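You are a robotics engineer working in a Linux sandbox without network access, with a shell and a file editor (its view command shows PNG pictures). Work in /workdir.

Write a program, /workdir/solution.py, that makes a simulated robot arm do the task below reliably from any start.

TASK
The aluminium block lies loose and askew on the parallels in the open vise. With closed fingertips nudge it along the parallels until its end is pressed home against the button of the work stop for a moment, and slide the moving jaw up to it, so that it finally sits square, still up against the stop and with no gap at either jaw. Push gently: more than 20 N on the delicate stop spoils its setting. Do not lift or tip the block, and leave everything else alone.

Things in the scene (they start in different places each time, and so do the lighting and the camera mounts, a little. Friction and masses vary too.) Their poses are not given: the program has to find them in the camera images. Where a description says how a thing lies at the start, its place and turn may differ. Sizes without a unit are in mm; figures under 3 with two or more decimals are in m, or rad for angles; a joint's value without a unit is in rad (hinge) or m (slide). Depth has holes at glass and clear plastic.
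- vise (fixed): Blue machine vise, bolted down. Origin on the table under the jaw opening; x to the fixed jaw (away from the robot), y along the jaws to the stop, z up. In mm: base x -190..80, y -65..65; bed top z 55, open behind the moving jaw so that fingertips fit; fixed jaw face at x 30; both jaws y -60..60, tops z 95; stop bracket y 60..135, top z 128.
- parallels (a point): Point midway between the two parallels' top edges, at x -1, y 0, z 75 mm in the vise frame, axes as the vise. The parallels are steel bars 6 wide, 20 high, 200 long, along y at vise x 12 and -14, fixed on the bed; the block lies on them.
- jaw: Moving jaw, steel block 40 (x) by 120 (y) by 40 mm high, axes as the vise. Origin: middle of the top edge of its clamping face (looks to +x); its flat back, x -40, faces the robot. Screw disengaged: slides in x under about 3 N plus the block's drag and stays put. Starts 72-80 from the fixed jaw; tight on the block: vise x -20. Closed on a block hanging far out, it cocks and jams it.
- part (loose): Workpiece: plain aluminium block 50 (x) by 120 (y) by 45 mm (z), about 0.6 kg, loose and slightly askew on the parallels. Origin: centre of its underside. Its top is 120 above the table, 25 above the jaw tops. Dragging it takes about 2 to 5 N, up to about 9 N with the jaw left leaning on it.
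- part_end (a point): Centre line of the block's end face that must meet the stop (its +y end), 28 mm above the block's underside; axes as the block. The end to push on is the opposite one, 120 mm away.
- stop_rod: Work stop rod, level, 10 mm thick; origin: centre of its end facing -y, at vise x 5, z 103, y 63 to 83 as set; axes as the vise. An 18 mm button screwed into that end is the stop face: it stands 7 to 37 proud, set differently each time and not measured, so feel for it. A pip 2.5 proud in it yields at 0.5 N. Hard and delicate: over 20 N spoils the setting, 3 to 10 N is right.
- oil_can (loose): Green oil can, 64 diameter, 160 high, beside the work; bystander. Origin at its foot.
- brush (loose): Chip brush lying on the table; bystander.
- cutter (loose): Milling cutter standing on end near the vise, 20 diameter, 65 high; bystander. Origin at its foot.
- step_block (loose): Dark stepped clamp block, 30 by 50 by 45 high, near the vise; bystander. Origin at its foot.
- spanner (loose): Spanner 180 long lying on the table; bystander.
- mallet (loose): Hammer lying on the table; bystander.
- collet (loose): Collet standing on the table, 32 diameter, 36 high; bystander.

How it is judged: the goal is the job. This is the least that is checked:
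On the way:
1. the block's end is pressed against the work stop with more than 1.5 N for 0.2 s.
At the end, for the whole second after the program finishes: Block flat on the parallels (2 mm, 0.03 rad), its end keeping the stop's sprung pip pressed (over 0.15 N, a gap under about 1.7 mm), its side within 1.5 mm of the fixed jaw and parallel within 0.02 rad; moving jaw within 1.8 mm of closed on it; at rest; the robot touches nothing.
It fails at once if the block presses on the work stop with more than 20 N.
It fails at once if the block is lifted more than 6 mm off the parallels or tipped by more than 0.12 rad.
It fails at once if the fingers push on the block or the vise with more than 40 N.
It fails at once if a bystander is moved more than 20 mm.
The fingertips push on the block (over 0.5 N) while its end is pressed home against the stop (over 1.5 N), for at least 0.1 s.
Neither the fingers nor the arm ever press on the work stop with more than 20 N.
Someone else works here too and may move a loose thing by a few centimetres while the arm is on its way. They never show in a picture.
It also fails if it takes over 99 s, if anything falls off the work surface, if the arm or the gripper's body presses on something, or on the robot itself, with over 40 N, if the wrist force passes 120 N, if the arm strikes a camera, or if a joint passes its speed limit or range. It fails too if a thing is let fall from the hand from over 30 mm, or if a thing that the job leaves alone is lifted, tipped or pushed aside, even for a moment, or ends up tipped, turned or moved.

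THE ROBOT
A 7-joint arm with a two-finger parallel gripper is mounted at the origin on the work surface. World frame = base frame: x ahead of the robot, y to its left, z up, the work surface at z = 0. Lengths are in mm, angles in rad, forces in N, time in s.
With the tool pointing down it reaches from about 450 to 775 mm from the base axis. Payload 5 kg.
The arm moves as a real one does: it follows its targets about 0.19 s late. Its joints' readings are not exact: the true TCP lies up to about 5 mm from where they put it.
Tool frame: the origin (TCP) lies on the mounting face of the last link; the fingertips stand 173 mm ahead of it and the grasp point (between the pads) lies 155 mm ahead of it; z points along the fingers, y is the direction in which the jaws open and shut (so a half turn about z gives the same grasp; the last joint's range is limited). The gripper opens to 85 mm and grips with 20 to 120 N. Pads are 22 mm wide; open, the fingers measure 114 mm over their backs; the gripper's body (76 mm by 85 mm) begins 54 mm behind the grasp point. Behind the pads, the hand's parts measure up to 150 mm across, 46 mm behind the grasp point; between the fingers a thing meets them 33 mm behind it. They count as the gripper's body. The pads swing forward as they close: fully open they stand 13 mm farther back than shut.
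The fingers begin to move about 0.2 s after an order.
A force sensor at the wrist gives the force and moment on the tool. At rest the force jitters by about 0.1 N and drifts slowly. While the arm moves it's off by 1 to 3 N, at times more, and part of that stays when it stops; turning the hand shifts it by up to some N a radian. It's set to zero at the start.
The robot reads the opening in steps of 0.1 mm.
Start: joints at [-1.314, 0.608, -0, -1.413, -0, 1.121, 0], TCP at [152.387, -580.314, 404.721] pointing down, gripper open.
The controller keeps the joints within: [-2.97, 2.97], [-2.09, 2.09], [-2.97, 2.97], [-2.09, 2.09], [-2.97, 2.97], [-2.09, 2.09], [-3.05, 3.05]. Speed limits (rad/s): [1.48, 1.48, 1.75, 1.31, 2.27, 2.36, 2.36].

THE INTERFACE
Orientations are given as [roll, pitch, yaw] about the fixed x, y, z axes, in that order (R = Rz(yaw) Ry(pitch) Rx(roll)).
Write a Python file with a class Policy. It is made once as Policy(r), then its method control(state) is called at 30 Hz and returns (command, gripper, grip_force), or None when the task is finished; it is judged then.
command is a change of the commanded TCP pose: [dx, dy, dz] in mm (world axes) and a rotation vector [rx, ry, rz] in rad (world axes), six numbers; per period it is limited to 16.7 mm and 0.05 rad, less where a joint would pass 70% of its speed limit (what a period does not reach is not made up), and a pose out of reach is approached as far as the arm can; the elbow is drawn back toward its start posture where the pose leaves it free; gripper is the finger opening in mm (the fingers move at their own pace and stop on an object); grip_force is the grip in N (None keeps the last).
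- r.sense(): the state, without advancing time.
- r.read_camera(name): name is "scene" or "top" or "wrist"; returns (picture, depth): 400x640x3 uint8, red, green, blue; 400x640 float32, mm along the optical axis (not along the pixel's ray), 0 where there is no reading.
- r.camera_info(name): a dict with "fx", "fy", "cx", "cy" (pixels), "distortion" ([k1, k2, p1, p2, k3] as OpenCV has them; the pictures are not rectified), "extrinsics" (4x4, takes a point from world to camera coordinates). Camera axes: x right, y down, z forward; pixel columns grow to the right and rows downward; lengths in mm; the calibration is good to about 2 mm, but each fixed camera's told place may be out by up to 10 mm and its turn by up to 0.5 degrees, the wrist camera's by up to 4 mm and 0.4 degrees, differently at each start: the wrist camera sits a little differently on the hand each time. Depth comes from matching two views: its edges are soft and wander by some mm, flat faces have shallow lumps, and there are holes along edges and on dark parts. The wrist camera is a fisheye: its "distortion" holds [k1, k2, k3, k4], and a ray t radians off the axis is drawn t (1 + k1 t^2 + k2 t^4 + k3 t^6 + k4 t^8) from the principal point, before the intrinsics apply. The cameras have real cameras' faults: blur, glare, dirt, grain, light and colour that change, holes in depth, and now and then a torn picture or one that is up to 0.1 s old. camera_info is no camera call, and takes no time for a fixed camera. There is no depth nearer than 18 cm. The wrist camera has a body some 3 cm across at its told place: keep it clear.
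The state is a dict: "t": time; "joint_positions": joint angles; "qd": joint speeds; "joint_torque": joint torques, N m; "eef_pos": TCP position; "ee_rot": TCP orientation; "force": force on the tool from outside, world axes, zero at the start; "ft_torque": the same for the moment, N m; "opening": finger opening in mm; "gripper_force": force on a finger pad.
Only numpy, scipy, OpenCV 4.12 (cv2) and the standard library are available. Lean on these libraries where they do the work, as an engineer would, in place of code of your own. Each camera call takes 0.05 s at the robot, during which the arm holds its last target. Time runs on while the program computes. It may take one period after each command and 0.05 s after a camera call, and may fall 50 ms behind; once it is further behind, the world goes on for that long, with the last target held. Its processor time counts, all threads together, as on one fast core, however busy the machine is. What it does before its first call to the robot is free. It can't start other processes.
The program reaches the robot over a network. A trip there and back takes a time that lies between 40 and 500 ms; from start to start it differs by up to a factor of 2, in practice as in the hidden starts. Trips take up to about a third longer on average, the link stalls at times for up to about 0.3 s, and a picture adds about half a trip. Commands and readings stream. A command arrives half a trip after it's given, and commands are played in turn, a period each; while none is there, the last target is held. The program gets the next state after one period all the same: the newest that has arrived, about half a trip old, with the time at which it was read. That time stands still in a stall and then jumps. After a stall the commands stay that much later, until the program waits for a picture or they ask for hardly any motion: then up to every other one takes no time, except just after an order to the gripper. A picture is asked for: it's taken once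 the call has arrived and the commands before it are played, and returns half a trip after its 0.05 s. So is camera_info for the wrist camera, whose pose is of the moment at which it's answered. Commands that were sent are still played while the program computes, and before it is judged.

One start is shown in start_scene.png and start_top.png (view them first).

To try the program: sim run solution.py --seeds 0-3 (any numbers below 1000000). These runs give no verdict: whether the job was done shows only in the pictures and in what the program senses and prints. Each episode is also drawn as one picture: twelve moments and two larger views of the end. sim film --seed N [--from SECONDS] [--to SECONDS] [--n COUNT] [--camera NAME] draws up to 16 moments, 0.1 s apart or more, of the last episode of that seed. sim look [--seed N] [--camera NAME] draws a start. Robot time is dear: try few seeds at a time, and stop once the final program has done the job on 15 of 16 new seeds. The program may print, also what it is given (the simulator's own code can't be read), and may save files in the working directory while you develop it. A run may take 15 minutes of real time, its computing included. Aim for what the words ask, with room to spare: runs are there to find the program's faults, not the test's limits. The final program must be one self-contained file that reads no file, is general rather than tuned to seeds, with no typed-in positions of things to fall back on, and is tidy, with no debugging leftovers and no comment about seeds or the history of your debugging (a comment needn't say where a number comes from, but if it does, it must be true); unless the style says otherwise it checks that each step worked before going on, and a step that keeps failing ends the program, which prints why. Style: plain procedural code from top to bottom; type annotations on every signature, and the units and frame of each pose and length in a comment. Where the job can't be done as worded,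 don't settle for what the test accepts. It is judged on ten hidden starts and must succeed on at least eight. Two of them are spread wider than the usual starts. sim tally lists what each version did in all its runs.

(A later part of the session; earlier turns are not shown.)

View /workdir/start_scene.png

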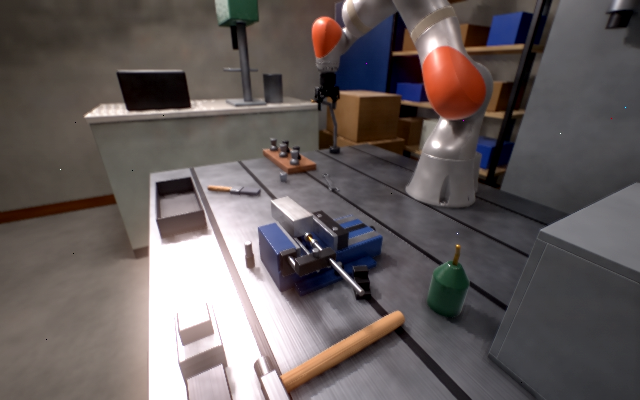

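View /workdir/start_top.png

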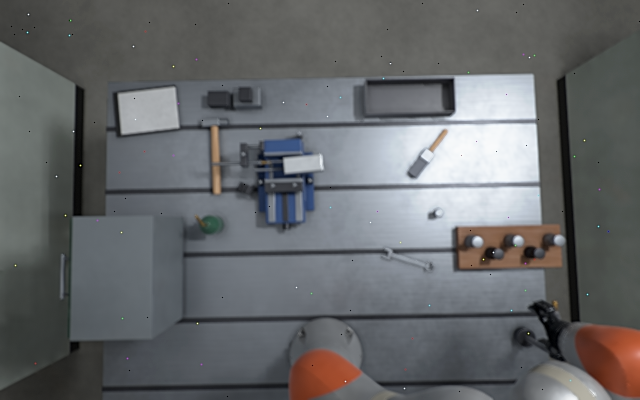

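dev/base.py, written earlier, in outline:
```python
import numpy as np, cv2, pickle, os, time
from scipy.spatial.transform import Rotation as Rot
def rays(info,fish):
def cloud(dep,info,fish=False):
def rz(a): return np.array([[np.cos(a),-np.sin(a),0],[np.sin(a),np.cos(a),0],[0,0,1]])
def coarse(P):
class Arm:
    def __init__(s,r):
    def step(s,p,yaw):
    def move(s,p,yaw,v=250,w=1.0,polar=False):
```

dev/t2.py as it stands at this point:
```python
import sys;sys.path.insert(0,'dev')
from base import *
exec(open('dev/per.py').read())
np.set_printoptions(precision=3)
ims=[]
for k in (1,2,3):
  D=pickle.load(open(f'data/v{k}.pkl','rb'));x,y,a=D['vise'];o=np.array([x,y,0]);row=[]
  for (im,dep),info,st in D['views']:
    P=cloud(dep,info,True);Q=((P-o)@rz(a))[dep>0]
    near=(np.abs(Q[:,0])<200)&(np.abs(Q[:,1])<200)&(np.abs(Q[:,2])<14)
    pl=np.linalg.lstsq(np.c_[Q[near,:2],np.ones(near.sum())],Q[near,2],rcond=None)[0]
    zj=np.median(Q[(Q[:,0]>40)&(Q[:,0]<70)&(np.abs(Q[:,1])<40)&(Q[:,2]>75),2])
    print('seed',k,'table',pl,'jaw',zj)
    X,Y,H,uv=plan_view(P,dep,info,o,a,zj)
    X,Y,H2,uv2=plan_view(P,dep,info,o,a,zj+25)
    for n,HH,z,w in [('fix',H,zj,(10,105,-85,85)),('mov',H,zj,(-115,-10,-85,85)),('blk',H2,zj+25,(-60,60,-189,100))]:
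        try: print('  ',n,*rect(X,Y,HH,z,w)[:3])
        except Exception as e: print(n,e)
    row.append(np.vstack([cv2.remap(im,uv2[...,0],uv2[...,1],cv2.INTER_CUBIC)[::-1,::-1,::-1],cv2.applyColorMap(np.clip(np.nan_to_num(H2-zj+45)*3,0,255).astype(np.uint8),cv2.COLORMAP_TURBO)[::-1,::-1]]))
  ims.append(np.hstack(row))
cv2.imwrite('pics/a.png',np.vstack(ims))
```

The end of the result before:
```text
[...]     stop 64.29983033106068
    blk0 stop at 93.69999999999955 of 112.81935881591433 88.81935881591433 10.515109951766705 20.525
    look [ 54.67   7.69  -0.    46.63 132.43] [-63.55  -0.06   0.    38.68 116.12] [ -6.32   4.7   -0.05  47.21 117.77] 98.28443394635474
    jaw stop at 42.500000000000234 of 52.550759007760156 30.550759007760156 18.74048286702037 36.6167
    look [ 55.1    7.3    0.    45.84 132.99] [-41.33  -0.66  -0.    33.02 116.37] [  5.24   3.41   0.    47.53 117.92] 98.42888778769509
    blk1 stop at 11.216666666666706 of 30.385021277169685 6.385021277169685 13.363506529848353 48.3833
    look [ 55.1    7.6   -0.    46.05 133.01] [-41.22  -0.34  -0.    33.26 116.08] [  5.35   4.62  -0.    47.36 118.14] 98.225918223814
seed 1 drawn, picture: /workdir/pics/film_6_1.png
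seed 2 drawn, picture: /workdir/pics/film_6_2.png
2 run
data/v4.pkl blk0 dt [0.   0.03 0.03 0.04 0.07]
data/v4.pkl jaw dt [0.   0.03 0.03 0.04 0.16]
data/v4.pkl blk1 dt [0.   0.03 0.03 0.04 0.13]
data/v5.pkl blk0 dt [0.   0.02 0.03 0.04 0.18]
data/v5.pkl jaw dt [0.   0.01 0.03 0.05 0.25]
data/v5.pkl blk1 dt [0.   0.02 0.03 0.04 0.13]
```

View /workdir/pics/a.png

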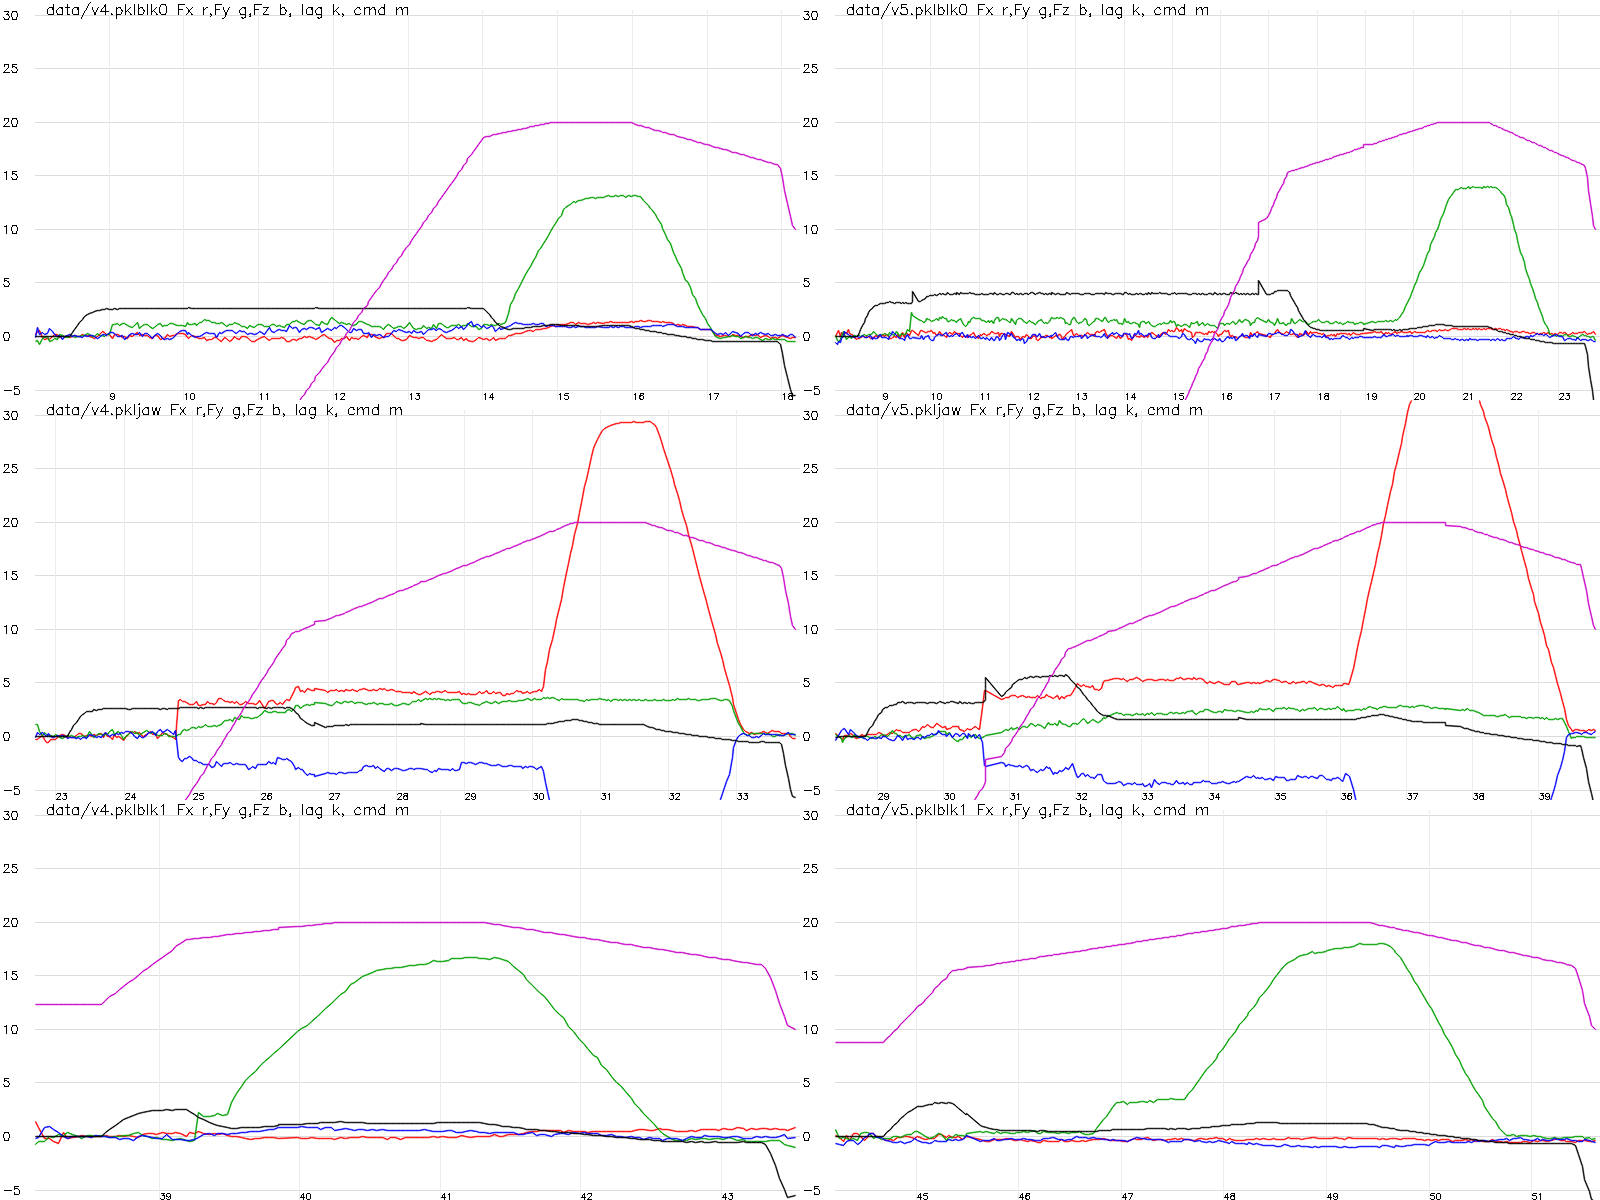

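```bash
cd /workdir; sim film --seed 1 --from 12 --to 31 --n 4 --camera scene; sim film --seed 1 --from 12 --to 31 --n 4 --camera wrist; python3 - <<'E'
import sys;sys.path.insert(0,'dev')
from base import *
for fn in ['data/v4.pkl','data/v5.pkl']:
    D=pickle.load(open(fn,'rb'));a=D['vise'][2]
    for tag in ['blk0','jaw','blk1']:
        L=[l for l in D['log'] if l[0]==tag]
        F=np.array([l[3]['force'] for l in L])@rz(a);F-=F[9:15].mean(0)
        M=np.array([l[3]['ft_torque'] for l in L])@rz(a);M-=M[9:15].mean(0)
        k=np.linalg.norm(F,axis=1).argmax();print(tag,F[k],M[k]*1000,'line',np.cross(F[k],M[k]*1000)/(F[k]@F[k]),L[k][3]['opening'],L[k][3]['eef_pos'][2])
im=D['views'][0][0][0];cv2.imwrite('pics/z.png',cv2.resize((255*(im[230:400,220:460,::-1]/255)**.6).astype(np.uint8),None,fx=5,fy=5,interpolation=cv2.INTER_CUBIC))
E
```

View /workdir/pics/film_6_1.png

View /workdir/pics/z.png

```text
picture: /workdir/pics/part_0_1.png
picture: /workdir/pics/part_1_1.png
blk0 [ -1.34 -13.19  -0.92] [-2645.23   290.68    38.78] line [  -1.39   14.01 -199.79] -0.0 276.79433003508257
jaw [-29.43  -3.37  23.91] [-693.97 5838.    -55.32] line [ -96.2   -12.57 -120.18] 0.0 253.72474600422578
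blk1 [ -0.03 -16.71  -0.44] [-3425.74   -75.67     5.08] line [  -0.42    5.44 -204.84] -0.0 276.87038503001344
blk0 [ -0.75 -13.99   0.3 ] [-2794.26    84.99   -42.71] line [   2.91   -4.39 -199.36] -0.0 274.2481229772774
jaw [-33.87  -2.45  31.01] [-560.39 6526.93  -39.04] line [ -95.65   -8.84 -105.18] 0.0 251.1535658065232
blk1 [  0.23 -18.02   0.9 ] [-3490.16    73.59    28.83] line [  -1.8    -9.65 -193.13] -0.0 274.2605702788343
```

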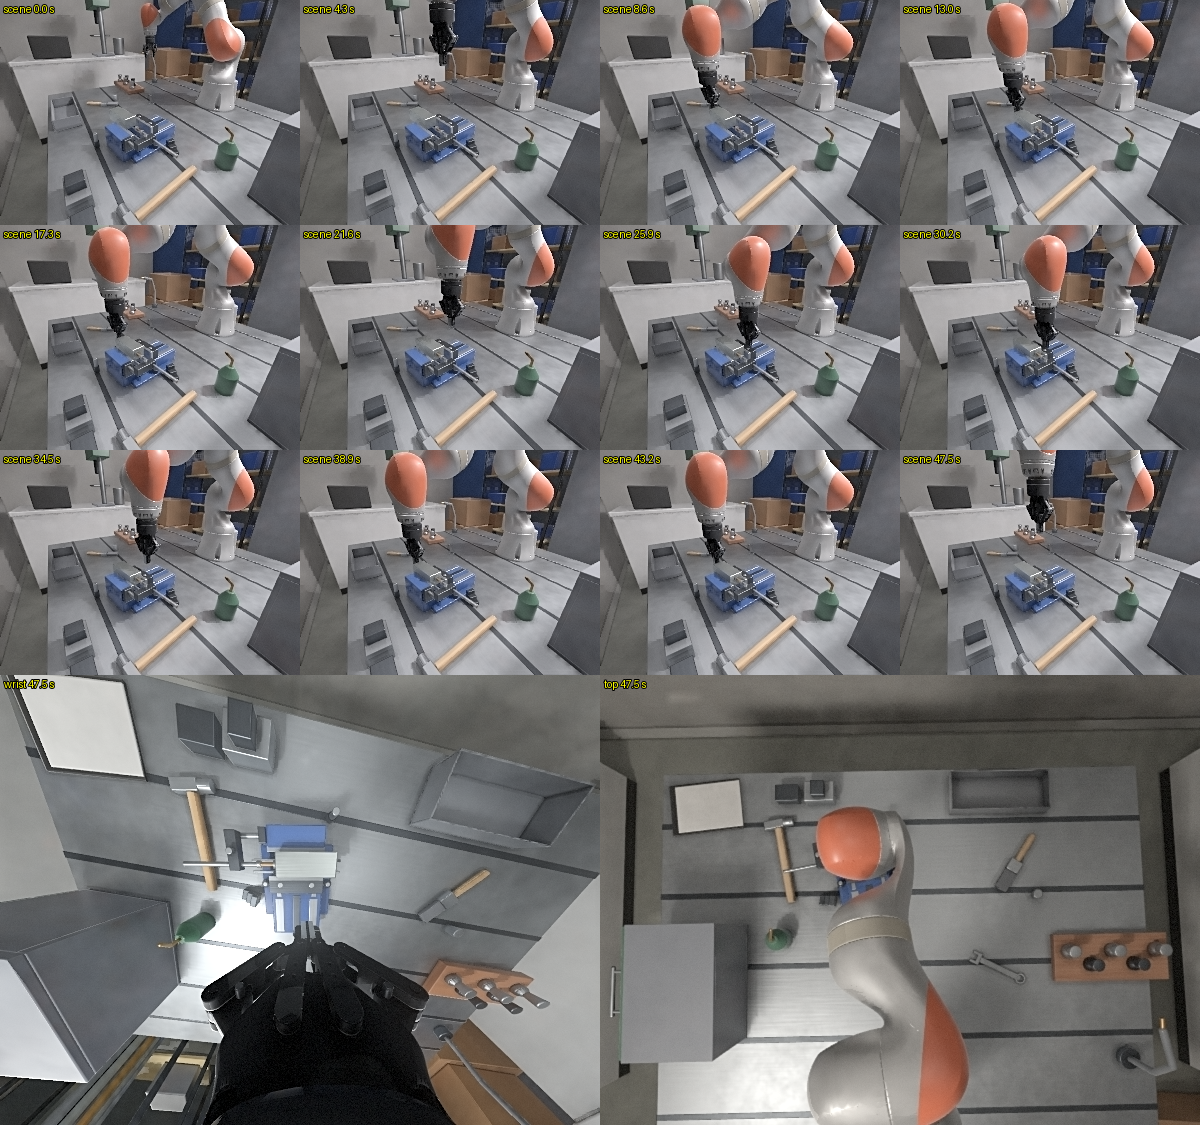

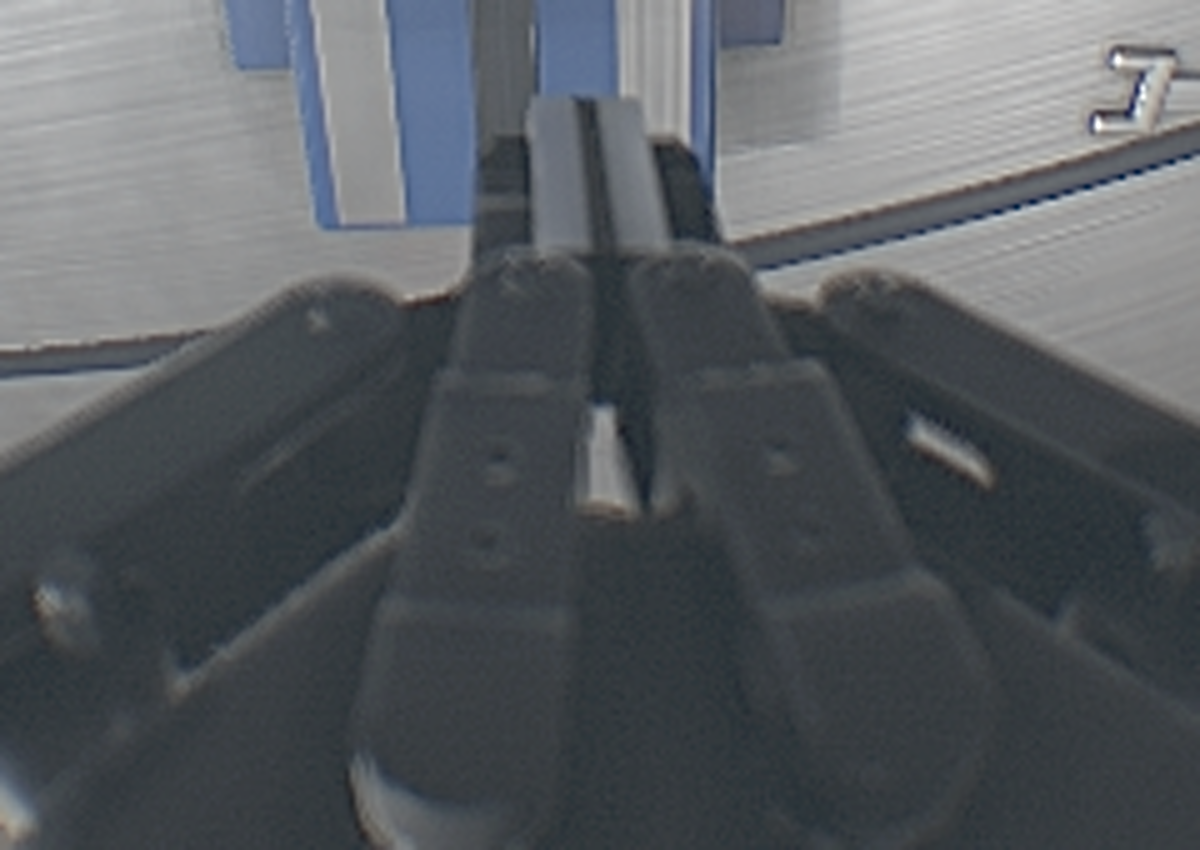

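```bash
cd /workdir; for s in $(seq 100 123); do sim look --seed $s --camera top; done | sed 's/picture: //' > dev/l.txt; python3 - <<'E'
import cv2,numpy as np
f=open('dev/l.txt').read().split()
ims=[cv2.resize(cv2.imread(x)[90:270,190:400],None,fx=1.4,fy=1.4) for x in f]
for i,im in enumerate(ims): cv2.putText(im,str(100+i),(2,15),0,.5,(0,0,255),2)
cv2.imwrite('pics/a.png',np.vstack([np.hstack(ims[i:i+6]) for i in range(0,24,6)]))
E
```

View /workdir/pics/a.png

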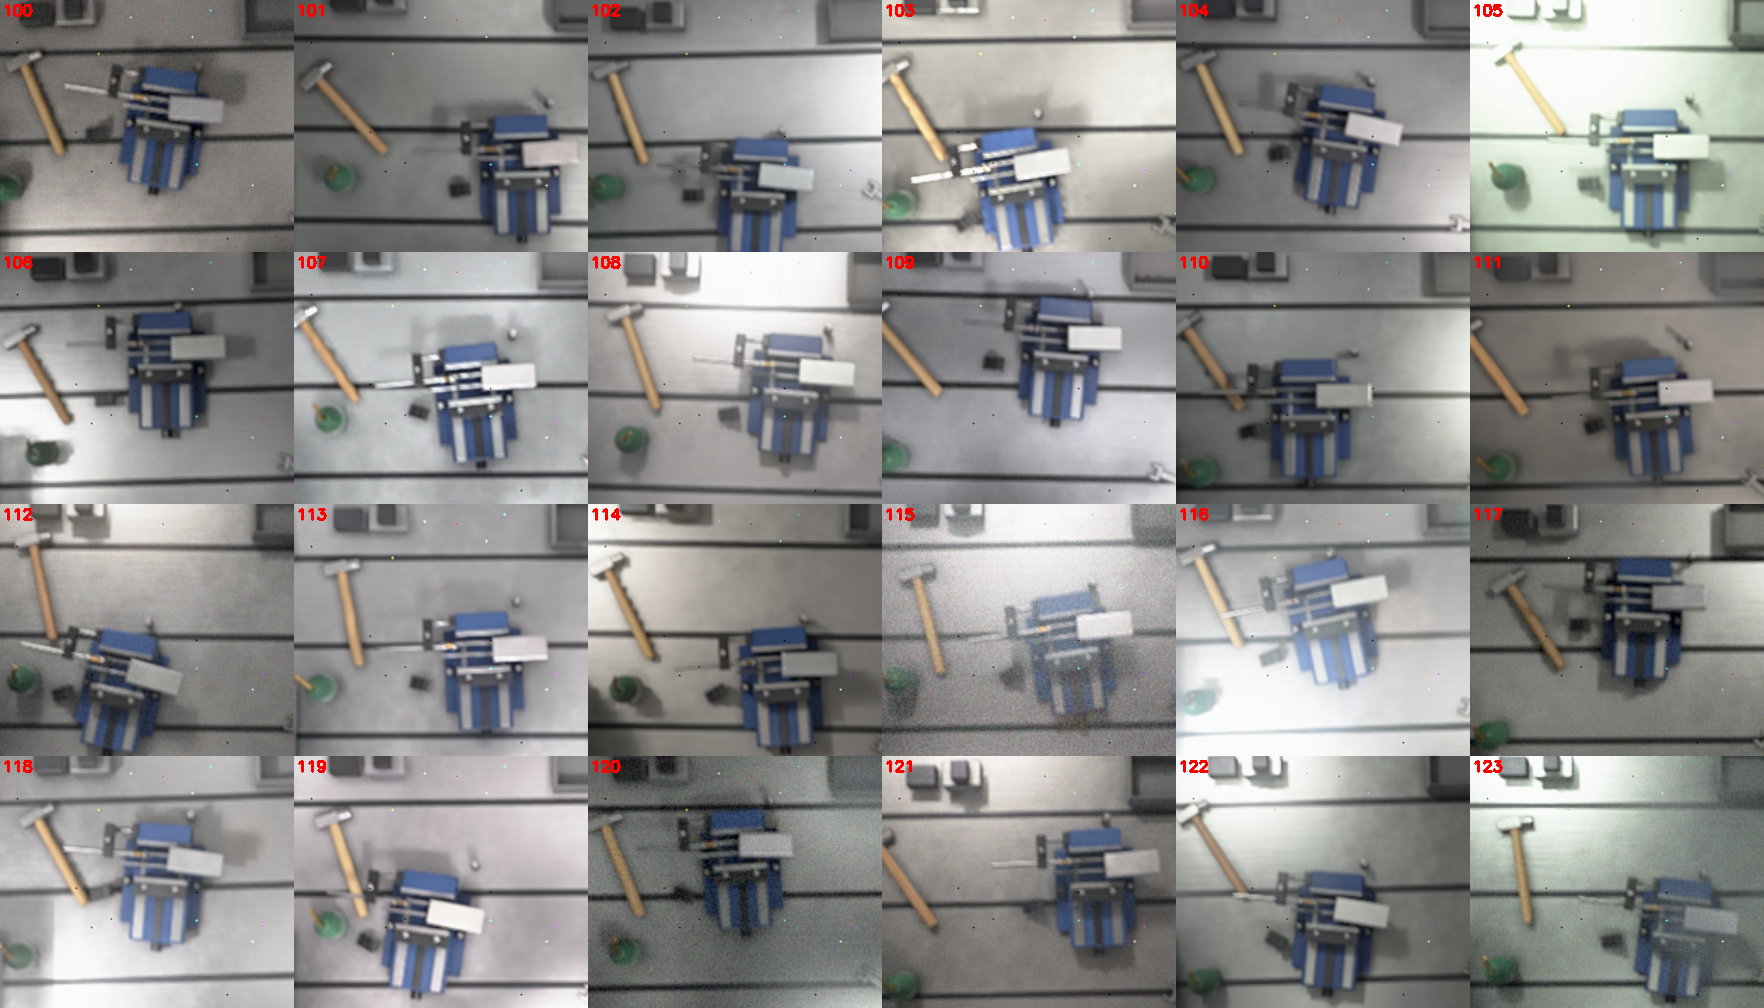

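```bash
cd /workdir; cat > solution.py <<'E'
"""Seat a block in a machine vise: against the work stop, square between the jaws.

The top camera finds the vise roughly; the wrist camera measures vise, block and stop. With
the edges of the closed pads the arm then presses the block home, slides the jaw up to it,
and presses it home once more, since squaring the block can draw its end off the stop.

Units: mm, rad, N, s. "World" is the robot's base frame. "Vise" is the vise frame: origin on
the table under the jaw opening, x to the fixed jaw, y to the stop, z up. "Tip" is the point
between the ends of the closed fingertips.
"""
from dataclasses import dataclass, field
from typing import Any, Generator, Iterator, Optional

import cv2
import numpy as np
from scipy import ndimage, optimize
from scipy.spatial.transform import Rotation

Command = tuple[np.ndarray, float, float]  # TCP step (world; mm, rad), opening mm, grip N
Window = tuple[float, float, float, float]  # x from, x to, y from, y to: mm, vise

# Robot.
PERIOD = 1 / 30  # s
TIP_IN_TOOL = np.array([0.0, 0.0, 173.0])  # mm, tool
WRIST_TO_TIP = 299.0  # mm along tool z, from the centre of the wrist joints
SHOULDER = np.array([0.0, 0.0, 360.0])  # mm, world
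LEAST_REACH = 440.0  # mm from shoulder to wrist centre, to keep the elbow off its limit
MOST_LEAN = 0.36  # rad from vertical; the gripper's body still clears the block
PAD_HALF_WIDTH = 11.0  # mm along tool x
GRIP = 20.0  # N

# Vise and block: mm, vise.
JAW_TOP = 95.0
JAW_HALF_LENGTH = 60.0
FIXED_JAW_MIDDLE_X = 55.0
CLOSED_JAW_BACK_X = -60.0
BLOCK_TOP = 120.0
BLOCK_LENGTH = 120.0
SEATED_BLOCK_X = 5.0
STOP_X, STOP_Z = 5.0, 103.0
STOP_Y_RANGE = (26.0, 76.0)  # where the button's face can be set
VISE_BOXES = (  # seen from above: (window, height)
    ((-190, 80, -80, 80), 20.0),  # foot
    ((-190, 80, -60, 60), 55.0),  # bed
    ((30, 80, -60, 60), JAW_TOP),  # fixed jaw
    ((-86, -46, -60, 60), JAW_TOP),  # moving jaw, open
    ((0, 65, 112, 132), 125.0),  # stop bracket
)
FIXED_JAW_WINDOW = (10.0, 105.0, -90.0, 90.0)
MOVING_JAW_WINDOW = (-120.0, -5.0, -90.0, 90.0)
BLOCK_WINDOW = (-60.0, 60.0, -200.0, 95.0)
EDGE_LOSS = 1.5  # mm that the depth picture shaves off each edge of a face

# Hand poses: tip in mm, vise; heading (direction of tool x) in rad, vise.
SURVEY_TIP = np.array([-60.0, -15.0, 247.0])
ACROSS, ALONG = 0.0, np.pi / 2  # headings for pushing the jaw and the block
LOOK_Z = 215.0  # lowest at which the wrist camera has depth on all of the work
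CLEAR_Z = 160.0  # well above block and stop bracket
BLOCK_PUSH_Z = 99.0
JAW_PUSH_Z = 80.0
RUN_UP = 12.0  # mm between pad and work on the way down
VIEW_SHIFTS = ((0.0, 0.0, 0.0), (-12.0, -30.0, 10.0), (8.0, 15.0, 25.0))  # mm, vise

# Free motion.
SPEED = 450.0  # mm/s
ACCELERATION = 700.0  # mm/s^2
TURN_RATE = 1.3  # rad/s
BUMP_FORCE = 12.0  # N

# Pushing. The forces are those at the pads: the block's drag plus the force on the stop.
LOOSE_PRESS_FORCE = 9.0  # N, jaw open
HELD_PRESS_FORCE = 11.0  # N, jaw leaning on the block
JAW_FORCE = 14.0  # N
SLIDE_SPEED = 15.0  # mm/s while no hard contact can be near
FEEL_SPEED = 1.5  # mm/s
FEEL_MARGIN = 6.0  # mm before the expected hard contact at which feeling begins
FORCE_GAIN = 0.18  # mm/s per N short of the wanted force
SERVO_STIFFNESS = 13.0  # N per mm by which the joint readings give way to a load
MOST_LEAD = 0.5  # mm commanded but not yet seen done, while feeling
PRESS_TIME = 0.6  # s

# Limits.
MOST_FAILURES = 3
LAST_JAW_START = 66.0  # s; leaves time for the jaw and the press that must follow it
LAST_PRESS_START = 82.0  # s
LAST_CONTACT = 93.0  # s


class StepFailed(Exception):
    """A step did not have the effect it should have."""


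@dataclass
class Arm:
    robot: Any
    state: dict[str, Any]  # newest readings
    tip: np.ndarray  # commanded, mm, world
    turn: Rotation  # commanded, tool to world
    opening: float  # commanded, mm
    camera_error: np.ndarray = field(default_factory=lambda: np.zeros(3))  # mm, tool


@dataclass
class Frame:
    origin: np.ndarray  # mm, world
    yaw: float  # rad, world


@dataclass
class View:
    depth: np.ndarray  # mm along the optical axis, NaN in holes
    info: dict[str, Any]  # as camera_info gives it
    fisheye: bool
    error: np.ndarray  # told minus true place of the camera: mm, world


@dataclass
class Face:
    """A level rectangle: mm and rad, vise."""
    x: float
    y: float
    yaw: float
    width: float  # along its x
    length: float  # along its y


@dataclass
class Work:
    block: Face
    jaw_back_x: float  # mm, vise


# ---------------------------------------------------------------- frames

def about_z(angle: float) -> Rotation:
    return Rotation.from_euler("z", angle)


def to_world(frame: Frame, points: Any) -> np.ndarray:
    """Points in mm: from the frame to world."""
    return frame.origin + about_z(frame.yaw).apply(points)


def to_frame(frame: Frame, points: Any) -> np.ndarray:
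    """Points in mm: from world to the frame."""
    return about_z(-frame.yaw).apply(points - frame.origin)


def hand_turn(vise: Frame, heading: float, lean: float = 0.0) -> Rotation:
    """Tool to world: fingers down, tool x along heading (rad, vise), wrist leant that way."""
    return Rotation.from_euler("xyz", [np.pi, lean, vise.yaw + heading])


def measured_pose(state: dict[str, Any]) -> tuple[np.ndarray, Rotation]:
    """Tip (mm, world) and turn (tool to world) according to the joint readings."""
    turn = Rotation.from_euler("xyz", state["ee_rot"])
    return state["eef_pos"] + turn.apply(TIP_IN_TOOL), turn


# ---------------------------------------------------------------- seeing

def take_view(arm: Arm, name: str) -> View:
    _, depth = arm.robot.read_camera(name)
    on_hand = name == "wrist"
    error = arm.turn.apply(arm.camera_error) if on_hand else np.zeros(3)
    return View(np.where(depth > 0, depth, np.nan), arm.robot.camera_info(name), on_hand, error)


def height_map(view: View, frame: Frame, window: Window, level: float,
               cell: float = 1.0) -> tuple[np.ndarray, np.ndarray, np.ndarray]:
    """A grid x, y on the plane z = level and the height seen through each node, NaN in holes.

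    All in mm, in the frame. Faces that lie at the level appear free of perspective.
    """
    x, y = np.mgrid[window[0]:window[1]:cell, window[2]:window[3]:cell]
    nodes = np.column_stack([x.ravel(), y.ravel(), np.full(x.size, level)])
    info = view.info
    turn, shift = info["extrinsics"][:3, :3], info["extrinsics"][:3, 3]
    rays = (to_world(frame, nodes) + view.error) @ turn.T + shift  # mm, camera
    matrix = np.array([[info["fx"], 0, info["cx"]], [0, info["fy"], info["cy"]], [0, 0, 1]])
    project = cv2.fisheye.projectPoints if view.fisheye else cv2.projectPoints
    pixels, _ = project(rays[:, None], np.zeros(3), np.zeros(3), matrix,
                        np.asarray(info["distortion"], float))
    depth = cv2.remap(view.depth, pixels.reshape(*x.shape, 2).astype(np.float32), None,
                      cv2.INTER_NEAREST, borderValue=np.nan)
    camera_z = to_frame(frame, -turn.T @ shift - view.error)[2]
    return x, y, camera_z + (level - camera_z) * depth / rays[:, 2].reshape(x.shape)


def match_vise(view: View) -> Frame:
    """The vise's rough pose: where its outline best matches the heights on the table."""
    cell, radius = 4.0, 232.0  # mm
    table = (100.0, 1000.0, -560.0, 560.0)  # mm, world
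    x, y, heights = height_map(view, Frame(np.zeros(3), 0.0), table, 75.0, cell)
    nearest = ndimage.distance_transform_edt(np.isnan(heights), return_distances=False,
                                             return_indices=True)
    heights = np.clip(heights[tuple(nearest)], 0, 160).astype(np.float32)
    offsets = np.mgrid[-radius:radius:cell, -radius:radius:cell]  # mm from the origin, world
    best_cost, best = np.inf, None
    for yaw in np.arange(-0.8, 0.81, 0.05):
        u, v = np.tensordot(about_z(-yaw).as_matrix()[:2, :2], offsets, 1)  # mm, vise
        model = np.zeros(u.shape, np.float32)
        for (x0, x1, y0, y1), top in VISE_BOXES:
            model[(u > x0) & (u < x1) & (v > y0) & (v < y1)] = top
        around = (u > -210) & (u < 105) & (v > -100) & (v < 145)
        mask = (around & ((u < -42) | (u > 30))).astype(np.float32)  # not block and rod
        cost = cv2.matchTemplate(heights, model, cv2.TM_SQDIFF, mask=mask) / mask.sum()
        corner = np.unravel_index(cost.argmin(), cost.shape)
        if cost[corner] < best_cost:
            origin = np.array([x[corner] + radius, y[corner] + radius, 0.0])
            best_cost, best = cost[corner], Frame(origin, float(yaw))
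    if np.sqrt(best_cost) > 30.0:
        raise StepFailed("nothing in the top picture has the shape of the vise")
    return best


def fit_face(view: View, vise: Frame, window: Window, level: float, name: str,
             widths: tuple[float, float], lengths: tuple[float, float]) -> Face:
    """The top face at z = level in the window, if its size is in the ranges (mm, vise)."""
    x, y, heights = height_map(view, vise, window, level)
    mask = ndimage.binary_closing(np.abs(heights - level) < 6.0, np.ones((3, 3)))
    mask = ndimage.binary_fill_holes(mask).astype(np.uint8)
    body = cv2.morphologyEx(mask, cv2.MORPH_OPEN, np.ones((17, 17)), borderValue=0)
    mask &= cv2.dilate(body, np.ones((5, 5)))
    contours, _ = cv2.findContours(mask, cv2.RETR_EXTERNAL, cv2.CHAIN_APPROX_NONE)
    contours = [c for c in contours if cv2.contourArea(c) > 250]
    if not contours:
        raise StepFailed(f"the {name} is not in sight")
    columns, rows = np.vstack(contours)[:, 0].T
    outline = np.column_stack([x[rows, columns], y[rows, columns]])

    def distances(face: np.ndarray) -> np.ndarray:
        local = (outline - face[:2]) @ about_z(face[2]).as_matrix()[:2, :2]
        return (np.abs(local) - face[3:] / 2).max(axis=1)

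    low, high = np.percentile(outline, [8, 92], axis=0)
    fit = optimize.least_squares(distances, np.r_[(low + high) / 2, 0.0, high - low],
                                 loss="cauchy", x_scale=[1, 1, 0.02, 1, 1])
    face = Face(*fit.x[:3], *(fit.x[3:] + 2 * EDGE_LOSS))
    if (np.mean(np.abs(fit.fun) < 1.5) < 0.55 or not widths[0] < face.width < widths[1]
            or not lengths[0] < face.length < lengths[1]):
        raise StepFailed(f"the {name} is not seen whole ({face.width:.0f} by {face.length:.0f} mm)")
    return face


def fit_moving_jaw(view: View, vise: Frame) -> Face:
    # The block can hide a strip along the clamping face.
    return fit_face(view, vise, MOVING_JAW_WINDOW, JAW_TOP, "moving jaw", (30, 46), (114, 125))


def fit_vise(view: View, guess: Frame) -> Frame:
    """The vise's pose from the tops of its jaws."""
    _, _, heights = height_map(view, guess, (40.0, 70.0, -40.0, 40.0), JAW_TOP)
    tops = heights[np.abs(heights - JAW_TOP) < 18.0]
    if tops.size < 0.3 * heights.size:
        raise StepFailed("the fixed jaw is not where the top camera put it")
    guess = Frame(guess.origin + [0.0, 0.0, np.median(tops) - JAW_TOP], guess.yaw)
    # The stop bracket's foot lengthens the fixed jaw, so y comes from the moving jaw.
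    fixed = fit_face(view, guess, FIXED_JAW_WINDOW, JAW_TOP, "fixed jaw", (44, 56), (112, 150))
    moving = fit_moving_jaw(view, guess)
    if abs(fixed.yaw - moving.yaw) > 0.03:
        raise StepFailed("the jaws do not look parallel")
    yaw = (fixed.yaw + moving.yaw) / 2
    middles = about_z(-yaw).apply([[fixed.x, fixed.y, 0.0], [moving.x, moving.y, 0.0]])
    origin = about_z(yaw).apply([middles[0, 0] - FIXED_JAW_MIDDLE_X, middles[1, 1], 0.0])
    return Frame(to_world(guess, origin), guess.yaw + yaw)


def fit_work(view: View, vise: Frame) -> Work:
    block = fit_face(view, vise, BLOCK_WINDOW, BLOCK_TOP, "block", (45, 56), (114, 126))
    jaw = fit_moving_jaw(view, vise)
    return Work(block, jaw.x - jaw.width / 2)


def free_run(view: View, vise: Frame) -> float:
    """The y (mm, vise) up to which the way to the stop is seen to be free.

    A hole in the depth counts as taken, so the button's face is no nearer than this.
    """
    lane = (STOP_X - 6, STOP_X + 7, STOP_Y_RANGE[0], STOP_Y_RANGE[1] + 1)
    _, y, heights = height_map(view, vise, lane, STOP_Z + 4)
    taken = np.mean(heights < STOP_Z - 13, axis=0) < 0.5
    taken = ndimage.binary_opening(taken, np.ones(2))
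    return float(y[0, taken.argmax()]) if taken.any() else STOP_Y_RANGE[0]


def block_end_y(block: Face, side: int) -> float:
    """The y (mm, vise) of the block's end toward the stop (side 1) or away from it (-1)."""
    return block.y + side * BLOCK_LENGTH / 2


def jaw_is_closed(work: Work) -> bool:
    return work.jaw_back_x > CLOSED_JAW_BACK_X - 2.5


def is_square(work: Work) -> bool:
    return abs(work.block.x - SEATED_BLOCK_X) < 2.5 and abs(work.block.yaw) < 0.025


# ---------------------------------------------------------------- moving

def command(arm: Arm, tip: np.ndarray, turn: Rotation) -> Command:
    """One period's command, to bring the target to tip (mm, world) and turn."""
    shift = (tip - turn.apply(TIP_IN_TOOL)) - (arm.tip - arm.turn.apply(TIP_IN_TOOL))
    twist = (turn * arm.turn.inv()).as_rotvec()
    arm.tip, arm.turn = tip, turn
    return np.r_[shift, twist], arm.opening, GRIP


def move(arm: Arm, tip: np.ndarray, turn: Rotation, guarded: bool = False) -> Iterator[Command]:
    """Ease to tip (mm, world) and turn, on an arc round the base. Guarded: fail on a bump."""
    start, end = (np.array([np.hypot(p[0], p[1]), np.arctan2(p[1], p[0]), p[2]])
                  for p in (arm.tip, tip))  # radius mm, bearing rad, height mm: world
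    length = np.linalg.norm((end - start) * [1, max(start[0], end[0]), 1])  # mm
    first_turn, twist = arm.turn, (turn * arm.turn.inv()).as_rotvec()
    duration = max(1.5 * length / SPEED, np.sqrt(6 * length / ACCELERATION),
                   1.5 * np.linalg.norm(twist) / TURN_RATE)
    first_force = np.array(arm.state["force"])
    for phase in np.linspace(0, 1, int(duration / PERIOD) + 2)[1:]:
        if guarded and np.linalg.norm(arm.state["force"] - first_force) > BUMP_FORCE:
            raise StepFailed("the hand bumped into something")
        share = phase * phase * (3 - 2 * phase)
        radius, bearing, z = start + share * (end - start)
        yield command(arm, np.array([radius * np.cos(bearing), radius * np.sin(bearing), z]),
                      Rotation.from_rotvec(share * twist) * first_turn)


def go(arm: Arm, tip: np.ndarray, turn: Rotation) -> Iterator[Command]:
    """Move to tip (mm, world) and turn, and wait until the arm has got there."""
    for _ in range(3):
        yield from move(arm, tip, turn, guarded=True)
        for _ in range(int(2.0 / PERIOD)):
            actual_tip, actual_turn = measured_pose(arm.state)
            if (np.linalg.norm(actual_tip - tip) < 0.2
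                    and (actual_turn * turn.inv()).magnitude() < 0.002):
                return
            yield command(arm, tip, turn)
        # The controller dropped part of the motion: its target is where the arm now rests.
        arm.tip, arm.turn = measured_pose(arm.state)
    raise StepFailed("the arm does not reach its pose")


def rise(arm: Arm, vise: Frame) -> Iterator[Command]:
    """Lift the hand straight up until it is clear of the work."""
    lift = CLEAR_Z - to_frame(vise, arm.tip)[2]  # mm
    if lift > 0:
        yield from move(arm, arm.tip + [0.0, 0.0, lift], arm.turn)


def push(arm: Arm, vise: Frame, axis: int, feel_from: float, limit: float,
         force: float) -> Generator[Command, None, float]:
    """Push along a vise axis (0: x, 1: y) until the work resists with force (N), then let go.

    The tip slides briskly to feel_from and feels its way from there, at most to limit. Returns
    where it stood while pressing. All three are in mm along that axis, vise.
    """
    if arm.state["opening"] > 2.0:
        raise StepFailed("the fingers are not closed")
    direction = about_z(vise.yaw).apply(np.eye(3)[axis])  # world
    at_rest = []
    for _ in range(10):
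        yield command(arm, arm.tip, arm.turn)
        at_rest.append(np.array(arm.state["force"]))
    zero = np.mean(at_rest[3:], axis=0)  # N, world

    pressed_since, trouble = None, None
    while True:
        now = arm.state["t"]
        load = (zero - arm.state["force"]) @ direction  # N
        target = to_frame(vise, arm.tip)[axis]
        actual = to_frame(vise, measured_pose(arm.state)[0])[axis]
        if load < force - 1.5:
            pressed_since = None
        elif pressed_since is None:
            pressed_since, feel_from = now, -np.inf
        elif now - pressed_since > PRESS_TIME:
            break
        if actual > limit:
            trouble = "the push met no resistance where it should have"
        elif now > LAST_CONTACT:
            trouble = "time ran out during a push"
        elif np.linalg.norm(arm.state["force"] - zero) > 2.2 * force:
            trouble = "the push met too much force"
        if trouble:
            break
        if target < feel_from:
            speed = min(SLIDE_SPEED, FEEL_SPEED + 3.0 * (feel_from - target))
        else:
            speed = min(FEEL_SPEED, FORCE_GAIN * (force - load))
            # Motion still under way turns into force on contact, however slow the link is.
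            if target - actual - load / SERVO_STIFFNESS > MOST_LEAD:
                speed = min(speed, 0.0)
        yield command(arm, arm.tip + speed * PERIOD * direction, arm.turn)

    yield from move(arm, arm.tip - RUN_UP * direction, arm.turn)
    if trouble:
        raise StepFailed(trouble)
    return float(actual)


# ---------------------------------------------------------------- the steps of the job

def look(arm: Arm, vise: Frame, tip: np.ndarray, heading: float,
         measure: Any) -> Generator[Command, None, Any]:
    """measure(view) from tip (mm, vise) at heading (rad, vise), or else from close by."""
    for shift in VIEW_SHIFTS:
        yield from go(arm, to_world(vise, tip + shift), hand_turn(vise, heading))
        try:
            return measure(take_view(arm, "wrist"))
        except StepFailed as failure:
            reason = failure
    raise StepFailed(f"from {len(VIEW_SHIFTS)} viewpoints, {reason}")


def behind_block(block: Face, z: float) -> np.ndarray:
    """The tip (mm, vise) a run-up short of the block, in line with its centre, at height z."""
    return np.array([block.x, block_end_y(block, -1) - RUN_UP - PAD_HALF_WIDTH, z])


def find_vise(arm: Arm) -> Frame:
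    for _ in range(MOST_FAILURES - 1):
        try:
            return match_vise(take_view(arm, "top"))
        except StepFailed as failure:
            print(f"Looking again: {failure}.")
    return match_vise(take_view(arm, "top"))


def survey(arm: Arm, rough: Frame) -> Generator[Command, None, tuple[Frame, Work, float]]:
    """The vise's pose, the work, and the least y of the stop's face (mm, vise).

    The vise is measured twice, with a quarter turn of the hand in between. The error in the
    wrist camera's told place turns with the hand, so the difference gives it away.
    """
    def measure_all(view: View) -> tuple[Frame, Work, float]:
        vise = fit_vise(view, rough)
        return vise, fit_work(view, vise), free_run(view, vise)

    first, work, stop_y = yield from look(arm, rough, SURVEY_TIP, ACROSS, measure_all)
    first_axes = arm.turn.as_matrix()
    second = yield from look(arm, first, behind_block(work.block, LOOK_Z), ALONG,
                             lambda view: fit_vise(view, first))
    change = (arm.turn.as_matrix() - first_axes)[:2, :2]
    error = np.r_[np.linalg.solve(change, (second.origin - first.origin)[:2]), 0.0]  # mm, tool
    if np.linalg.norm(error) > 12.0 or abs(second.yaw - first.yaw) > 0.03:
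        raise StepFailed("the two views of the vise disagree")
    arm.camera_error = error
    return Frame(first.origin - first_axes @ error, (first.yaw + second.yaw) / 2), work, stop_y


def inspect(arm: Arm, vise: Frame, block: Face) -> Generator[Command, None, Work]:
    """Measure block and jaw afresh, from above the place where the block is pushed."""
    yield from rise(arm, vise)
    return (yield from look(arm, vise, behind_block(block, LOOK_Z), ALONG,
                            lambda view: fit_work(view, vise)))


def press_block(arm: Arm, vise: Frame, work: Work, stop_y: float,
                slack: float) -> Generator[Command, None, float]:
    """Press the block home on the stop, whose face is at stop_y - slack or beyond.

    Returns the face's y as felt. All in mm, vise.
    """
    tip_to_end = PAD_HALF_WIDTH + BLOCK_LENGTH  # mm
    turn = hand_turn(vise, ALONG)
    yield from move(arm, to_world(vise, behind_block(work.block, CLEAR_Z)), turn, guarded=True)
    yield from go(arm, to_world(vise, behind_block(work.block, BLOCK_PUSH_Z)), turn)
    force = HELD_PRESS_FORCE if jaw_is_closed(work) else LOOSE_PRESS_FORCE
    tip_y = yield from push(arm, vise, 1, stop_y - slack - 1.0 - tip_to_end,
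                            STOP_Y_RANGE[1] + FEEL_MARGIN - tip_to_end, force)
    felt_y = tip_y + tip_to_end
    if felt_y < stop_y - slack:
        raise StepFailed(f"the block stuck {stop_y - felt_y:.1f} mm short of the stop")
    return felt_y


def lean_to_reach(vise: Frame, tip: np.ndarray) -> float:
    """The least lean (rad) toward the fixed jaw that brings tip (mm, vise) within reach."""
    for lean in np.arange(0.0, MOST_LEAN, 0.01):
        wrist = to_world(vise, tip) - hand_turn(vise, ACROSS, lean).apply([0, 0, WRIST_TO_TIP])
        if np.linalg.norm(wrist - SHOULDER) > LEAST_REACH:
            return float(lean)
    return MOST_LEAN


def close_jaw(arm: Arm, vise: Frame, work: Work) -> Iterator[Command]:
    """Slide the moving jaw up until it holds the block against the fixed jaw."""
    y = np.clip([block_end_y(work.block, -1), block_end_y(work.block, 1)],
                -JAW_HALF_LENGTH, JAW_HALF_LENGTH).mean()  # middle of the held part: mm, vise
    x = work.jaw_back_x - RUN_UP - PAD_HALF_WIDTH  # mm, vise
    lean = lean_to_reach(vise, np.array([x, y, JAW_PUSH_Z]))
    # From the tip to where the pads meet the jaw's top edge: mm along vise x.
    ahead = PAD_HALF_WIDTH / np.cos(lean) + (JAW_TOP - JAW_PUSH_Z) * np.tan(lean)
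    x = work.jaw_back_x - RUN_UP - ahead
    turn = hand_turn(vise, ACROSS, lean)
    yield from go(arm, to_world(vise, [x, y, CLEAR_Z]), turn)
    yield from go(arm, to_world(vise, [x, y, JAW_PUSH_Z]), turn)
    closed_x = CLOSED_JAW_BACK_X - ahead
    tip_x = yield from push(arm, vise, 0, closed_x - FEEL_MARGIN, closed_x + FEEL_MARGIN, JAW_FORCE)
    if tip_x < closed_x - 4.0:
        raise StepFailed(f"the jaw stuck {closed_x - tip_x:.1f} mm short of closed")


def seat_block(arm: Arm, vise: Frame, work: Work, stop_y: float) -> Iterator[Command]:
    """Press, close the jaw, press again. A look before each step shows which one is due."""
    slack = FEEL_MARGIN  # mm by which the stop may be nearer than stop_y (mm, vise)
    pressed = clamped = False
    failures = 0
    while True:
        work = yield from inspect(arm, vise, work.block)
        at_stop = pressed and block_end_y(work.block, 1) > stop_y - 4.0
        if at_stop and clamped and jaw_is_closed(work) and is_square(work):
            return
        if arm.state["t"] > (LAST_JAW_START if at_stop else LAST_PRESS_START):
            raise StepFailed("the block does not look seated, and time is too short to go on")
        try:
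            if at_stop:
                pressed = clamped = False
                yield from close_jaw(arm, vise, work)
                clamped = True
            else:
                pressed = False
                stop_y = yield from press_block(arm, vise, work, stop_y, slack)
                pressed, slack = True, 2.0
                work.block.y = stop_y - BLOCK_LENGTH / 2
        except StepFailed as failure:
            failures += 1
            if failures == MOST_FAILURES:
                raise
            print(f"Trying again: {failure}.")


def job(arm: Arm) -> Iterator[Command]:
    vise = None
    try:
        vise = find_vise(arm)
        # Straight up first: the coolant hose stands close by the hand at the start.
        yield from move(arm, arm.tip + [0.0, 0.0, 100.0], arm.turn)
        arm.opening = 0.0
        vise, work, stop_y = yield from survey(arm, vise)
        yield from seat_block(arm, vise, work, stop_y)
        print("Done: the block sits square in the closed vise, against the stop.")
    except StepFailed as failure:
        print(f"Giving up: {failure}.")
        if vise is not None:
            yield from rise(arm, vise)


class Policy:
    def __init__(self, r: Any) -> None:
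        state = r.sense()
        self.arm = Arm(r, state, *measured_pose(state), state["opening"])
        self.commands = job(self.arm)

    def control(self, state: dict[str, Any]) -> Optional[Command]:
        self.arm.state = state
        return next(self.commands, None)
E
cat > dev/t3.py <<'E'
import sys,pickle,time;sys.path.insert(0,'.')
from solution import *
np.set_printoptions(precision=2,suppress=True)
def V(v,fish): return View(np.where(v[0][1]>0,v[0][1],np.nan),v[1],fish,np.zeros(3))
for k in range(1,6):
    D=pickle.load(open(f'data/v{k}.pkl','rb'))
    t=time.time();f=match_vise(V(D['top'],False));print(k,f,D['vise'],time.time()-t)
    for v in D['views']:
        try:
            t=time.time();w=V(v,True);g=fit_vise(w,f);print('   ',g.origin,round(g.yaw,3),end=' ');W=fit_work(w,g)
            print(np.array(list(vars(W.block).values())),round(W.jaw_back_x,1),free_run(w,g),round(time.time()-t,2))
        except StepFailed as e: print('    ',e)
E
python3 dev/t3.py
```

```text
1 Frame(origin=array([648., 132.,   0.]), yaw=0.20000000000000084) (np.float64(647.4385538968021), np.float64(129.47190662368), np.float64(0.1500000000000009)) 0.1358633041381836
    [655.01 118.16   5.68] 0.186 [ -5.93 -71.18   0.04  50.56 120.67] -86.0 36.0 0.03
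    [651.7  113.24   5.55] 0.187      the block is not seen whole (51 by 59 mm)
    [651.81 113.59   5.54] 0.19      the block is not seen whole (50 by 34 mm)
    [658.47 114.64   5.61] 0.183 [ -5.62 -71.58   0.04  50.39 119.62] -85.5 37.0 0.03
2 Frame(origin=array([612., -12.,   0.]), yaw=-0.14999999999999947) (np.float64(610.9015457362074), np.float64(-16.42299499230495), np.float64(-0.2099999999999994)) 0.1332697868347168
     the jaws do not look parallel
    [600.56 -20.23   3.24] -0.16      the block is not seen whole (50 by 66 mm)
    [600.15 -20.54   3.41] -0.158      the block is not seen whole (51 by 40 mm)
    [599.8  -16.68   2.62] -0.158 [ -8.37 -78.26   0.02  50.69 119.95] -84.6 57.0 0.03
3 Frame(origin=array([524.,  68.,   0.]), yaw=6.661338147750939e-16) (np.float64(523.9775016874494), np.float64(68.50022498987525), np.float64(-0.02999999999999925)) 0.13143610954284668
    [524.27  74.71   6.24] 0.025 [ -5.78 -66.87  -0.01  50.69 119.26] -86.0 47.0 0.03
    [521.38  75.64   6.09] 0.039      the block is not seen whole (50 by 84 mm)
    [521.71  75.85   5.92] 0.04      the block is not seen whole (51 by 59 mm)
    [523.36  71.29   6.28] 0.038 [ -7.05 -66.08  -0.02  49.65 118.65] -87.1 41.0 0.03
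4 Frame(origin=array([648., 132.,   0.]), yaw=0.20000000000000084) (np.float64(654.0235434947148), np.float64(118.30459884626731), np.float64(0.1939285827804127)) 0.13168621063232422
    [654.02 118.64   5.7 ] 0.196 [ -7.11 -72.77   0.02  49.33 120.86] -85.9 36.0 0.03
    [654.06 118.5    5.76] 0.194 [ -6.78 -72.28   0.03  48.59 119.94] -86.1 36.0 0.03
    [653.97 117.63   5.8 ] 0.187 [ -5.3  -20.46   0.01  49.81 120.39] -85.9 26.0 0.02
    [654.27 117.75   5.82] 0.185 [  5.35 -21.96  -0.    49.94 120.75] -58.8 26.0 0.03
    [654.39 117.56   5.84] 0.185 [  5.16 -20.1   -0.    50.26 120.56] -59.2 26.0 0.02
5 Frame(origin=array([612., -12.,   0.]), yaw=-0.14999999999999947) (np.float64(598.4341968347727), np.float64(-18.103683716155032), np.float64(-0.15549491453562886)) 0.12566637992858887
    [598.52 -18.09   3.04] -0.157 [ -8.52 -79.3    0.01  50.69 121.36] -84.1 52.0 0.03
    [598.69 -17.92   3.17] -0.155 [ -8.9  -79.12   0.    50.66 121.16] -84.2 52.0 0.02
    [598.07 -18.38   3.2 ] -0.16 [ -5.99   4.95  -0.04  49.95 120.85] -83.9 26.0 0.03
    [598.42 -18.87   3.44] -0.159 [  5.15   4.2    0.    50.54 120.8 ] -59.3 26.0 0.02
    [598.42 -18.63   3.16] -0.161 [  5.29   5.06  -0.    50.34 120.98] -59.4 26.0 0.03
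```

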